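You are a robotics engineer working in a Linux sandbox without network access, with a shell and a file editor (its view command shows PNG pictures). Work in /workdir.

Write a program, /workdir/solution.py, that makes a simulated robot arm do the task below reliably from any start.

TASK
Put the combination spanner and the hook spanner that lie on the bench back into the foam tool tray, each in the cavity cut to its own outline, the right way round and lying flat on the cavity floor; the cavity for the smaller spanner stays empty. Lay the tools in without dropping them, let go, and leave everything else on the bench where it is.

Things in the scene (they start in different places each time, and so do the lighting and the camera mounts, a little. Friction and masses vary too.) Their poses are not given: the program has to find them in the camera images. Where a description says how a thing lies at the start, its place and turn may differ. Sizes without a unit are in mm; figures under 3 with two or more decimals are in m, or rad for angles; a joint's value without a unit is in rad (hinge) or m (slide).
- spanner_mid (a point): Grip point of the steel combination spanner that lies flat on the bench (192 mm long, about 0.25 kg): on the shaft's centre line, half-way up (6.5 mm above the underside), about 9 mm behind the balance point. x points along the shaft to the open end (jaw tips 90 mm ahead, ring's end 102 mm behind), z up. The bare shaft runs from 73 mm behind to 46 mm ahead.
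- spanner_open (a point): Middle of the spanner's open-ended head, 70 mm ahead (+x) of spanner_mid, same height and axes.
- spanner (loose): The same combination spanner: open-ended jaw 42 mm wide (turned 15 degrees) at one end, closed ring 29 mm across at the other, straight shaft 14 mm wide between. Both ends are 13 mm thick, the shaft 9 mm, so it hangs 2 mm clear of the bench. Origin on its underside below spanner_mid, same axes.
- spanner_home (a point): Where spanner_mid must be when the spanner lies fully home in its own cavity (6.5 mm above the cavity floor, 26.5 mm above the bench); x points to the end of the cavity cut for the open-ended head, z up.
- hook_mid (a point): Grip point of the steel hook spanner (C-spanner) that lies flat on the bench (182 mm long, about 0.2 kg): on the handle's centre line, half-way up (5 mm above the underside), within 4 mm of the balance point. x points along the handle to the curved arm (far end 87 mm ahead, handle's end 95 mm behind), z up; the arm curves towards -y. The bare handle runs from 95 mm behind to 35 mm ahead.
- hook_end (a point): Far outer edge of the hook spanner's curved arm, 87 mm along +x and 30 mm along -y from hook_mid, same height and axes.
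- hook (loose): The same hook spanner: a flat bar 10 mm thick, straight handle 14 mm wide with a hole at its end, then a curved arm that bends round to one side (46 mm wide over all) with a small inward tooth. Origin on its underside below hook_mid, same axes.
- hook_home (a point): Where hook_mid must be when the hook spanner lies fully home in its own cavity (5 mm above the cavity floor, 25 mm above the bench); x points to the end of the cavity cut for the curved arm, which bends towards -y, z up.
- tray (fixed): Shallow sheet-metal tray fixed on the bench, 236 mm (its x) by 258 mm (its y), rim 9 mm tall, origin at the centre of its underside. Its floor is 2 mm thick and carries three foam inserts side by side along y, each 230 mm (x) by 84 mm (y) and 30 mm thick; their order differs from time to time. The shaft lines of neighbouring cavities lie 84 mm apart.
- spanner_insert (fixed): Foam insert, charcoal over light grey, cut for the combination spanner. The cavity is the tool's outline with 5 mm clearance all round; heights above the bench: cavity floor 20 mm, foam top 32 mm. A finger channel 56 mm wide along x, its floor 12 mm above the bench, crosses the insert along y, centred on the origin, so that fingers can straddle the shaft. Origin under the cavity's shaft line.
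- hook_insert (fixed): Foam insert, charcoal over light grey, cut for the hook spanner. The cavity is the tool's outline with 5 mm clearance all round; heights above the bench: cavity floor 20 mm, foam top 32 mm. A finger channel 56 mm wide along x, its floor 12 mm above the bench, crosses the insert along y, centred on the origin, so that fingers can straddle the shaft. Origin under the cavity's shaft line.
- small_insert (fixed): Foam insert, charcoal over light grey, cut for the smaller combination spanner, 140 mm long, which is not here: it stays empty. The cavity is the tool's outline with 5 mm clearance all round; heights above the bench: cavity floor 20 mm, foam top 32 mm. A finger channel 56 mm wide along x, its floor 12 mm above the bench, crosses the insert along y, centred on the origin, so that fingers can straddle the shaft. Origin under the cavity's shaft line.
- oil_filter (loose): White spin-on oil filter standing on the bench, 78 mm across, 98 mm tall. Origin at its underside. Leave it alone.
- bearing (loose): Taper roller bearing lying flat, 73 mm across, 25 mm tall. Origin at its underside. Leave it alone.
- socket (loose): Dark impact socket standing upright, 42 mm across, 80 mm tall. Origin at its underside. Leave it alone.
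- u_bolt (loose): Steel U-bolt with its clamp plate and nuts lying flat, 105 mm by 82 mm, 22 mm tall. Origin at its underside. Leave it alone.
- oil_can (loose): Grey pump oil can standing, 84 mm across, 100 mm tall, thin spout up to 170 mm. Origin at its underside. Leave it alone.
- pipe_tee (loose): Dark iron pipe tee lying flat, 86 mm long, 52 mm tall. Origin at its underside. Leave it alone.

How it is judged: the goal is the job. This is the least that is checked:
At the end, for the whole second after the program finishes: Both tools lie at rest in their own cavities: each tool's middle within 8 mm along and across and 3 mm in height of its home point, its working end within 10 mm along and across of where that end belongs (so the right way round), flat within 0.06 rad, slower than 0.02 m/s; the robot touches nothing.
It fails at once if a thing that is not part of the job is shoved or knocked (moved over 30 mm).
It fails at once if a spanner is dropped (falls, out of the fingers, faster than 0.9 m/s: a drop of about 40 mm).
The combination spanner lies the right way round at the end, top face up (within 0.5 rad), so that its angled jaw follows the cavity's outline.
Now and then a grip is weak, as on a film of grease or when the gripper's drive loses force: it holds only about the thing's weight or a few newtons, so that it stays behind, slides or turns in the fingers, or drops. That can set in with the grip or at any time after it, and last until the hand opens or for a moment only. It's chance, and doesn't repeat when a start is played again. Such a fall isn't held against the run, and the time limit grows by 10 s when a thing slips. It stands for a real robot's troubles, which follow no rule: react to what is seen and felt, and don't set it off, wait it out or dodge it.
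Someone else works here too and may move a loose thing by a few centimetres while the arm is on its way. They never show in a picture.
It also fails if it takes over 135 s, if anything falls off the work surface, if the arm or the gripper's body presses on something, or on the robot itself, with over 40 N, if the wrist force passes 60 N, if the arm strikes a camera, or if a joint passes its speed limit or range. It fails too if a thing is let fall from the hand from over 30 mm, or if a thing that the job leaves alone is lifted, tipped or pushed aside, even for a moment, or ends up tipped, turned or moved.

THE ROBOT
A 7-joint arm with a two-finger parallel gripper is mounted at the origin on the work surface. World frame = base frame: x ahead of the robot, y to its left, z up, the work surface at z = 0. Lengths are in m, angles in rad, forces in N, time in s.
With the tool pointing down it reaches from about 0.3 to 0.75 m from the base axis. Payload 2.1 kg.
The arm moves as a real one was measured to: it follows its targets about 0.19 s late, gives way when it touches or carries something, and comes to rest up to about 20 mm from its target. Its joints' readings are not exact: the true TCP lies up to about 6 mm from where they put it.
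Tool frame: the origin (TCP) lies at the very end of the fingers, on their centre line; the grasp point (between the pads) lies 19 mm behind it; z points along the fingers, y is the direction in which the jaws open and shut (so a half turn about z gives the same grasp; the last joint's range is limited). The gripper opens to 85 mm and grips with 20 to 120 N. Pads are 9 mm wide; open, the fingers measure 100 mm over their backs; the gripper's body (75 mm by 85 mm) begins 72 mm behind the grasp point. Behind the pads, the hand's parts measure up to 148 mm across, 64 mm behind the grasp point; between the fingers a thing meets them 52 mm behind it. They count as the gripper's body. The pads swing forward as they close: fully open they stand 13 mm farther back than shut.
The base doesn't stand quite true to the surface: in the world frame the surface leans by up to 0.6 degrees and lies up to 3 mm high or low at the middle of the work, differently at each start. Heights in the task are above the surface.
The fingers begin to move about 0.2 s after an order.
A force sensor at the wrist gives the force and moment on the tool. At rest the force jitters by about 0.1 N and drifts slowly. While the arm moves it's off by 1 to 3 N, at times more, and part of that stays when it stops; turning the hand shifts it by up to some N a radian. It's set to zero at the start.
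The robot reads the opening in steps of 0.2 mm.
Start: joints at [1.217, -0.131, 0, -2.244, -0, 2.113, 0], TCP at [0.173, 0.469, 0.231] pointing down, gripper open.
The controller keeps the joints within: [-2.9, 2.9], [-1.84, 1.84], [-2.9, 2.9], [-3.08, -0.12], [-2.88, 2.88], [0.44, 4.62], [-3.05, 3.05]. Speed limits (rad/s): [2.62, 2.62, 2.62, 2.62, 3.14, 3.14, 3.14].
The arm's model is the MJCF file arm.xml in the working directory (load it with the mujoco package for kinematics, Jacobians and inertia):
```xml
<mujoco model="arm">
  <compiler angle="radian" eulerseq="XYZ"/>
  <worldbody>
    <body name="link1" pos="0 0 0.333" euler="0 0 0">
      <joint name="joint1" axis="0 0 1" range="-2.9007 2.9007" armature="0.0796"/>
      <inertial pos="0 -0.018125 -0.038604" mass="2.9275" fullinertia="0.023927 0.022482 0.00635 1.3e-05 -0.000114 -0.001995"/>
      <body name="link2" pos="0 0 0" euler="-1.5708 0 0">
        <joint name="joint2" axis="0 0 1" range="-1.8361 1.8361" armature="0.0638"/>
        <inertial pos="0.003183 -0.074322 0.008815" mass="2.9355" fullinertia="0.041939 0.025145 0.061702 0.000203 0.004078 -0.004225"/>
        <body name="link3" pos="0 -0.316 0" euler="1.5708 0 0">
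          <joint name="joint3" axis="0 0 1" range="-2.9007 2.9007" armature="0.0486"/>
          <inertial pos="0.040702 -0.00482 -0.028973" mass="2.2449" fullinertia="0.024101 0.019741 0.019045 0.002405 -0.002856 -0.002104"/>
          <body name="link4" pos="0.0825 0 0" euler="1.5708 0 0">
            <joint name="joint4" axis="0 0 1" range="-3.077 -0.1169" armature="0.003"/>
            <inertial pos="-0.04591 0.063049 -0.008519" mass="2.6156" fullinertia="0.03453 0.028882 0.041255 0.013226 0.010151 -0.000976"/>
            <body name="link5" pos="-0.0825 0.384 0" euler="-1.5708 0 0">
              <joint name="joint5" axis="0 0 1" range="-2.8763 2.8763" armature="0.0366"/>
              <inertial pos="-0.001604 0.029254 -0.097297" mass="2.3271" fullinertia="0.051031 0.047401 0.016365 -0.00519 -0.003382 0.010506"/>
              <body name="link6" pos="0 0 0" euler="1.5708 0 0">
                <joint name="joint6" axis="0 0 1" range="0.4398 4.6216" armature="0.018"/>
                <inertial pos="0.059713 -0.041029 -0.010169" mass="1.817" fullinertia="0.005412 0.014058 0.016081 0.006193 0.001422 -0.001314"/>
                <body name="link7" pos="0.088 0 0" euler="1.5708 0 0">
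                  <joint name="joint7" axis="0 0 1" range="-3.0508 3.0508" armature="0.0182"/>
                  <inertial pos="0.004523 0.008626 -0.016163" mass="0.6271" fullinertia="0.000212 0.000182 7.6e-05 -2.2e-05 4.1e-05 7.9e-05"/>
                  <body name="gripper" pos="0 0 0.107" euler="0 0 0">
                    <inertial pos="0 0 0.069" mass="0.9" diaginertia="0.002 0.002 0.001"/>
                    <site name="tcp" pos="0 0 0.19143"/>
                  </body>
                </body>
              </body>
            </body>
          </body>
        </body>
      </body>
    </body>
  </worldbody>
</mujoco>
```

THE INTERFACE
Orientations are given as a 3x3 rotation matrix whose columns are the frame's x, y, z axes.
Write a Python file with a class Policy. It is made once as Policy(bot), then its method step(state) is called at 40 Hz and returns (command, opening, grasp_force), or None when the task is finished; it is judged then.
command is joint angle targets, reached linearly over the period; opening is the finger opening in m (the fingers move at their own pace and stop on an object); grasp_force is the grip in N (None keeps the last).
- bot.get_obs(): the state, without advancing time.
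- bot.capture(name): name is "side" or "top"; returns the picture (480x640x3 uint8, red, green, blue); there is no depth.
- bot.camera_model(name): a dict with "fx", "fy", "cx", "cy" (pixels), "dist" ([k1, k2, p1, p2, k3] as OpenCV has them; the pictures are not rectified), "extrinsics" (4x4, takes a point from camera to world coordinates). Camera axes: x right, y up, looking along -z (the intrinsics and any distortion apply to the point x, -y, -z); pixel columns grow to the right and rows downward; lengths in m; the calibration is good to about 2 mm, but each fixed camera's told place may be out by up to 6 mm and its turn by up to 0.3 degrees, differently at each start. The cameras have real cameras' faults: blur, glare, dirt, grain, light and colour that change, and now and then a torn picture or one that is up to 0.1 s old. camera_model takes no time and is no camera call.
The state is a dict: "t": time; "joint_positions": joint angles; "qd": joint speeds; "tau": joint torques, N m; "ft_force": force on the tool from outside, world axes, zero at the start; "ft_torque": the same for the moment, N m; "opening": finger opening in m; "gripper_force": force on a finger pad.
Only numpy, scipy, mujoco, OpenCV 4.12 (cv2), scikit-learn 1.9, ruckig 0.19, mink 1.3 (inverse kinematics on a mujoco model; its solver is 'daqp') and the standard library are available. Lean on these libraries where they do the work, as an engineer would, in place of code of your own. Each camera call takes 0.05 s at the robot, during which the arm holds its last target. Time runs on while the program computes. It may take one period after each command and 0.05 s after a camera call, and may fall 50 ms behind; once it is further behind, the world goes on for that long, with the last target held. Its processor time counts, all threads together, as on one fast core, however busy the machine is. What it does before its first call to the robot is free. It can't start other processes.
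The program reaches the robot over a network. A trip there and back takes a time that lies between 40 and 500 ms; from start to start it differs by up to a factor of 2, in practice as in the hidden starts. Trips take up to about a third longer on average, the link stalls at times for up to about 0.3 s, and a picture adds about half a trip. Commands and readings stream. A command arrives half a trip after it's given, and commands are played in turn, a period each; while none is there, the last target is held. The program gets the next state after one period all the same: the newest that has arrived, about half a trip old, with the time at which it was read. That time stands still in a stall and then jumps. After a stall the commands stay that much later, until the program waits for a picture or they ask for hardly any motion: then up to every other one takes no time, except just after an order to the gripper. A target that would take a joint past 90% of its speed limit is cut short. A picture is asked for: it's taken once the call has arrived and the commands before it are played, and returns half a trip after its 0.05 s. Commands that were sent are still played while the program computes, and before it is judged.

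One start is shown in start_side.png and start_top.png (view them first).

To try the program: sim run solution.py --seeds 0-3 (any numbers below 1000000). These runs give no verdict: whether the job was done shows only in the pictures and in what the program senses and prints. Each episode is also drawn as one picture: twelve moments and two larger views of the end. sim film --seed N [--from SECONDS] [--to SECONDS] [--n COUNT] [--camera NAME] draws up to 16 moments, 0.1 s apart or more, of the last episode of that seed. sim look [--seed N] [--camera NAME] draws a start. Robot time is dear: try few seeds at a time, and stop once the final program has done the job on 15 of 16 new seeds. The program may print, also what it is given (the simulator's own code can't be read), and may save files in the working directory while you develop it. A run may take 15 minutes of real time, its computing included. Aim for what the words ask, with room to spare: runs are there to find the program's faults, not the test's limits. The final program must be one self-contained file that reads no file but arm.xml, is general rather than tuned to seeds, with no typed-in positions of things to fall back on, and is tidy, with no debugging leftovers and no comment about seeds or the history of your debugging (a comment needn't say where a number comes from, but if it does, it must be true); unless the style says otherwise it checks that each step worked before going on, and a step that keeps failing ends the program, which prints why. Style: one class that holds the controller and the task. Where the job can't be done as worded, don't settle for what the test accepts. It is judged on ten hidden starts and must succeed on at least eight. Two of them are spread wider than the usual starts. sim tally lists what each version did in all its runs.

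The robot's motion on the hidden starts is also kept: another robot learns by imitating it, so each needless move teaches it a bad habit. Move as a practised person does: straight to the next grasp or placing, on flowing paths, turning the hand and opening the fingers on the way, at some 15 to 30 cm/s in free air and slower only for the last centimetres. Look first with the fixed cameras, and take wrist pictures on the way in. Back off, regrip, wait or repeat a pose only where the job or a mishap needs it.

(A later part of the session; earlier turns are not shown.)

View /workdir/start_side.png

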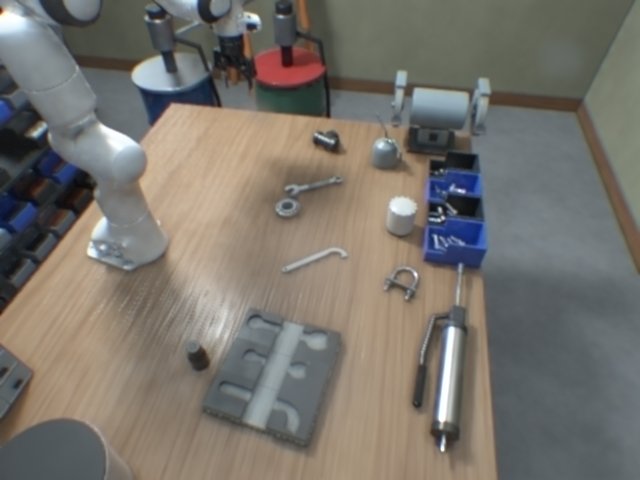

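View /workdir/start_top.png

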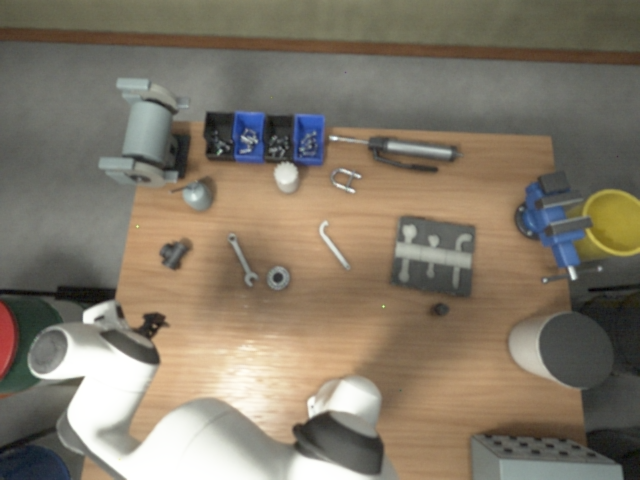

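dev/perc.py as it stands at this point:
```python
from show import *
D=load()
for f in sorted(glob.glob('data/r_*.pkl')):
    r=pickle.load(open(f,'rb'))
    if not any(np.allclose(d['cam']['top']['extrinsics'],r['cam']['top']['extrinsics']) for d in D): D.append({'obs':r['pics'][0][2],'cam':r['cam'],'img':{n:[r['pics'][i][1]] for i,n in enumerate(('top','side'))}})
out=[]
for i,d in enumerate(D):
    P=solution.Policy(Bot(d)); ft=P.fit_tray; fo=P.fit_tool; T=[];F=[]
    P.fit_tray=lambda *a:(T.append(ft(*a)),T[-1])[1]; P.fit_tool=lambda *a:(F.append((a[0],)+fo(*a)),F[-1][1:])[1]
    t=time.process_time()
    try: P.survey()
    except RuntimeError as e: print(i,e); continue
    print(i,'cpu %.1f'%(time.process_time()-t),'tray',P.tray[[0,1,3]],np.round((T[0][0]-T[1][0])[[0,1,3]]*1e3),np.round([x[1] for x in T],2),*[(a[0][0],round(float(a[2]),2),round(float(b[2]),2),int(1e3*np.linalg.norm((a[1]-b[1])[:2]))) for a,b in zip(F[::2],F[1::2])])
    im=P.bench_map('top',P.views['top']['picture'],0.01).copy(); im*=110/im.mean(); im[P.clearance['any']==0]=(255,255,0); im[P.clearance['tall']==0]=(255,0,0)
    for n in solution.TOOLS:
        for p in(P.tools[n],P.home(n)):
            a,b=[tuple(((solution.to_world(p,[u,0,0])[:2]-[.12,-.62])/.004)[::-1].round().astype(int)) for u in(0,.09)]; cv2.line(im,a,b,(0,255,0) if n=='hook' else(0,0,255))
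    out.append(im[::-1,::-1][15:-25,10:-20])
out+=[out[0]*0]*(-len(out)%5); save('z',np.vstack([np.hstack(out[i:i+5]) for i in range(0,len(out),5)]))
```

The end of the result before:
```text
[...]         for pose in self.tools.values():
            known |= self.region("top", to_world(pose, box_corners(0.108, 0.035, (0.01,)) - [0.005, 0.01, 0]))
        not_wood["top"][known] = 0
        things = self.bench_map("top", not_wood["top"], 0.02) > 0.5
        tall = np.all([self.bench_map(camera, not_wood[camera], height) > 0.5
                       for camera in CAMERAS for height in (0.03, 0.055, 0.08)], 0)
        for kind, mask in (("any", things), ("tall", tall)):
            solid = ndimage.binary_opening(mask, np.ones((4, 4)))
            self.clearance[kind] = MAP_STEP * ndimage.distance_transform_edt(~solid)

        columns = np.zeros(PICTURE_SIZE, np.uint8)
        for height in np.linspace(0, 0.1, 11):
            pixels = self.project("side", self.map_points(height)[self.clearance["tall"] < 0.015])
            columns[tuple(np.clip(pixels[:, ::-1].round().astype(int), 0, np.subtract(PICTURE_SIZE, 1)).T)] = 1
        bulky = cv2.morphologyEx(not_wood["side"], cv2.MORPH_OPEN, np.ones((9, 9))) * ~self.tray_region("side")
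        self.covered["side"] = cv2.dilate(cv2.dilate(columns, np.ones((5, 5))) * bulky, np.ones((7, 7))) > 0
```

```bash
cd /workdir/dev; OMP_NUM_THREADS=1 OPENBLAS_NUM_THREADS=1 python perc.py 2>&1 | tail -50; cat mont.py
```

```bash
cd /workdir; sim run solution.py --seeds 102-102
```

```text
0 cpu 1.6 tray [ 0.495 -0.122  0.222] [-7. 15.  3.] [0.78 0.72] ('s', 0.76, 0.7, 0) ('h', 0.79, 0.72, 3)
1 cpu 1.7 tray [ 0.607 -0.16  -0.245] [ 6.  1. -2.] [0.81 0.65] ('s', 0.84, 0.81, 2) ('h', 0.87, 0.84, 2)
2 cpu 1.7 tray [ 0.572 -0.23  -0.205] [-1. -0. -8.] [0.5  0.68] ('s', 0.76, 0.81, 1) ('h', 0.77, 0.86, 0)
3 cpu 1.6 tray [ 0.458 -0.157  0.042] [-4.  1. -1.] [0.7 0.6] ('s', 0.8, 0.74, 3) ('h', 0.88, 0.9, 5)
4 cpu 1.6 tray [ 0.567 -0.152 -0.212] [-2.  1. -1.] [0.71 0.62] ('s', 0.81, 0.73, 3) ('h', 0.85, 0.59, 2)
5 cpu 1.7 tray [ 0.616 -0.246 -0.108] [-5.  4. -8.] [0.82 0.62] ('s', 0.84, 0.66, 4) ('h', 0.91, 0.57, 1)
6 cpu 1.7 tray [ 0.5   -0.267 -0.06 ] [-2. -6.  7.] [0.45 0.66] ('s', 0.7, 0.82, 1) ('h', 0.67, 0.81, 1)
7 cpu 1.6 tray [ 0.51  -0.258  0.14 ] [ 2.  5. -3.] [0.7  0.63] ('s', 0.86, 0.83, 3) ('h', 0.9, 0.85, 1)
8 cpu 1.8 tray [ 0.55  -0.205  0.139] [ 8.  1. -6.] [0.48 0.64] ('s', 0.63, 0.74, 4) ('h', 0.6, 0.89, 4)
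9 cpu 1.9 tray [ 0.612 -0.257 -0.136] [ 2. -2. -6.] [0.7  0.59] ('s', 0.85, 0.79, 2) ('h', 0.77, 0.7, 2)
10 cpu 1.7 tray [ 0.493 -0.247  0.043] [-7.  2. -9.] [0.79 0.72] ('s', 0.88, 0.84, 3) ('h', 0.72, 0.62, 8)
11 cpu 1.8 tray [ 0.537 -0.274 -0.168] [0. 4. 8.] [0.66 0.61] ('s', 0.79, 0.75, 0) ('h', 0.87, 0.86, 0)
12 cpu 1.5 tray [ 0.566 -0.206  0.093] [-3. -4. -3.] [0.4  0.64] ('s', 0.67, 0.81, 3) ('h', 0.68, 0.73, 1)
13 cpu 1.7 tray [ 0.606 -0.304 -0.16 ] [ -4. -13.  -1.] [0.8  0.68] ('s', 0.88, 0.81, 1) ('h', 0.89, 0.79, 2)
14 cpu 1.9 tray [ 0.522 -0.308 -0.141] [ 2. -3.  1.] [0.57 0.58] ('s', 0.78, 0.78, 4) ('h', 0.4, 0.28, 5) ('h', 0.67, 0.75, 6)
15 cpu 1.7 tray [ 0.543 -0.307  0.233] [-3.  5.  1.] [0.76 0.53] ('s', 0.49, 0.46, 4) ('s', 0.82, 0.59, 3) ('h', 0.9, 0.84, 2)
16 cpu 1.7 tray [ 0.553 -0.25  -0.156] [-1.  3. -3.] [0.69 0.59] ('s', 0.86, 0.74, 1) ('h', 0.85, 0.8, 0)
17 cpu 1.6 tray [ 0.638 -0.234  0.043] [-3. -3.  4.] [0.59 0.34] ('s', 0.81, 0.7, 3) ('h', 0.85, 0.77, 4)
18 cpu 1.7 tray [ 0.556 -0.259  0.024] [-9.  2. -2.] [0.7  0.67] ('s', 0.85, 0.78, 2) ('h', 0.86, 0.87, 8)
19 cpu 1.7 tray [ 0.457 -0.299 -0.248] [ -2. -10.   4.] [0.7  0.46] ('s', 0.76, 0.79, 2) ('h', 0.85, 0.82, 4)
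20 cpu 1.8 tray [ 0.532 -0.19  -0.075] [  3. -14.   0.] [0.67 0.74] ('s', 0.79, 0.73, 4) ('h', 0.82, 0.84, 0)
21 cpu 1.7 tray [ 0.584 -0.216  0.068] [-6. -3.  0.] [0.54 0.68] ('s', 0.6, 0.73, 4) ('h', 0.32, 0.31, 5) ('h', 0.71, 0.89, 7)
22 cpu 1.6 tray [ 0.473 -0.327  0.143] [-3. -0. -1.] [0.76 0.48] ('s', 0.82, 0.77, 4) ('h', 0.82, 0.79, 3)
23 cpu 1.7 tray [ 0.483 -0.135 -0.051] [1. 8. 4.] [0.71 0.66] ('s', 0.84, 0.79, 0) ('h', 0.88, 0.85, 1)
24 cpu 1.6 tray [ 0.422 -0.301  0.202] [-7. -5. -6.] [0.74 0.71] ('s', 0.82, 0.76, 10) ('h', 0.84, 0.79, 7)
25 cpu 1.6 tray [ 0.486 -0.329  0.176] [-5. -3. -4.] [0.75 0.54] ('s', 0.84, 0.82, 6) ('h', 0.87, 0.9, 3)
26 cpu 1.6 tray [ 0.598 -0.196  0.048] [-1.  7.  8.] [0.74 0.48] ('s', 0.8, 0.72, 5) ('h', 0.78, 0.73, 5)
27 cpu 1.5 tray [ 0.589 -0.177 -0.097] [ 5. 11.  1.] [0.79 0.77] ('s', 0.83, 0.41, 5) ('h', 0.88, 0.9, 2)
28 cpu 1.6 tray [ 0.529 -0.334  0.066] [  6. -11.   8.] [0.76 0.54] ('s', 0.86, 0.72, 3) ('h', 0.86, 0.58, 2)
29 cpu 1.6 tray [ 0.632 -0.143  0.243] [-8. 10.  2.] [0.8  0.74] ('s', 0.88, 0.85, 1) ('h', 0.88, 0.88, 1)
30 cpu 1.7 tray [ 0.581 -0.309  0.207] [ 1. 16. -3.] [0.73 0.8 ] ('s', 0.86, 0.82, 4) ('h', 0.85, 0.85, 3)
31 cpu 1.7 tray [ 0.567 -0.18   0.083] [-10.   2.  -0.] [0.78 0.64] ('s', 0.85, 0.84, 6) ('h', 0.86, 0.91, 6)
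32 cpu 1.8 tray [ 0.622 -0.109  0.183] [-1.  5.  5.] [0.64 0.7 ] ('s', 0.79, 0.8, 4) ('h', 0.81, 0.82, 3)
33 cpu 1.8 tray [ 0.538 -0.163 -0.092] [ 1.  4. -9.] [0.49 0.59] ('s', 0.73, 0.75, 4) ('h', 0.77, 0.89, 5)
34 cpu 1.9 tray [ 0.463 -0.34  -0.231] [-6.  1. -1.] [0.67 0.59] ('s', 0.83, 0.75, 1) ('h', 0.85, 0.88, 3)
35 cpu 1.7 tray [ 0.518 -0.149 -0.013] [9. 1. 2.] [0.47 0.66] ('s', 0.72, 0.81, 2) ('h', 0.74, 0.89, 1)
36 cpu 1.7 tray [ 0.622 -0.296 -0.158] [  4.   0. -10.] [0.75 0.76] ('s', 0.78, 0.78, 1) ('h', 0.82, 0.84, 0)
37 cpu 1.7 tray [ 0.64  -0.258 -0.18 ] [-1. -6. -2.] [0.78 0.66] ('s', 0.82, 0.8, 9) ('h', 0.84, 0.89, 7)
38 cpu 1.6 tray [ 0.605 -0.244 -0.011] [0. 7. 4.] [0.7  0.71] ('s', 0.84, 0.71, 1) ('h', 0.87, 0.76, 0)
39 cpu 1.5 tray [ 0.474 -0.168 -0.229] [-1.  6. -1.] [0.71 0.86] ('s', 0.83, 0.82, 3) ('h', 0.84, 0.8, 1)
40 cpu 1.7 tray [ 0.47  -0.246 -0.151] [-4. -0. -3.] [0.6  0.78] ('s', 0.75, 0.83, 0) ('h', 0.8, 0.88, 0)
41 cpu 1.6 tray [ 0.52  -0.341 -0.064] [-6. 11. -7.] [0.81 0.44] ('s', 0.84, 0.81, 4) ('h', 0.91, 0.82, 2)
42 cpu 1.7 tray [ 0.608 -0.294 -0.218] [-0. 11. -5.] [0.78 0.81] ('s', 0.87, 0.8, 6) ('h', 0.9, 0.88, 2)
43 cpu 1.6 tray [ 0.477 -0.26   0.076] [ 2. -2. -7.] [0.69 0.56] ('s', 0.81, 0.81, 4) ('h', 0.87, 0.8, 7)
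44 cpu 1.8 tray [ 0.496 -0.281 -0.101] [ 3. 16. -0.] [0.76 0.83] ('s', 0.86, 0.84, 1) ('h', 0.9, 0.75, 2)
import cv2,glob,sys,numpy as np,os
T=[]
for s in range(int(sys.argv[1]),int(sys.argv[2])+1):
    f=cv2.imread(max(glob.glob('/workdir/pics/film_*_%d.png'%s),key=os.path.getmtime))
    a=cv2.resize(f[675+130:675+430,600+130:600+450],None,fx=1.65,fy=1.65,interpolation=cv2.INTER_CUBIC); cv2.putText(a,str(s),(5,20),0,.7,(0,255,255),2); T.append(a)
T+=[T[0]*0]*(-len(T)%3); cv2.imwrite('/workdir/pics/z.png',np.vstack([np.hstack(T[i:i+3]) for i in range(0,len(T),3)]))
```

```text
seed 102: ran (28.41 s, 1.93 s of it while the program computed)
  peaks (forces smoothed over 0.04 s; joint_speed as a share of its limit): {'wrist_N': 13.16, 'joint_speed': 0.38}; upsets: ['spanner was moved 26 mm at 3.5 s']
  printed:
    16.2 s: the spanner is home, its ends within 1.4 mm along and 2.7 mm across
    26.9 s: the hook is home, its ends within 0.1 mm along and 0.6 mm across
    26.9 s: both tools lie in their cavities
seed 102 drawn, picture: /workdir/pics/film_65_102.png
1 run
```

View /workdir/pics/film_65_102.png

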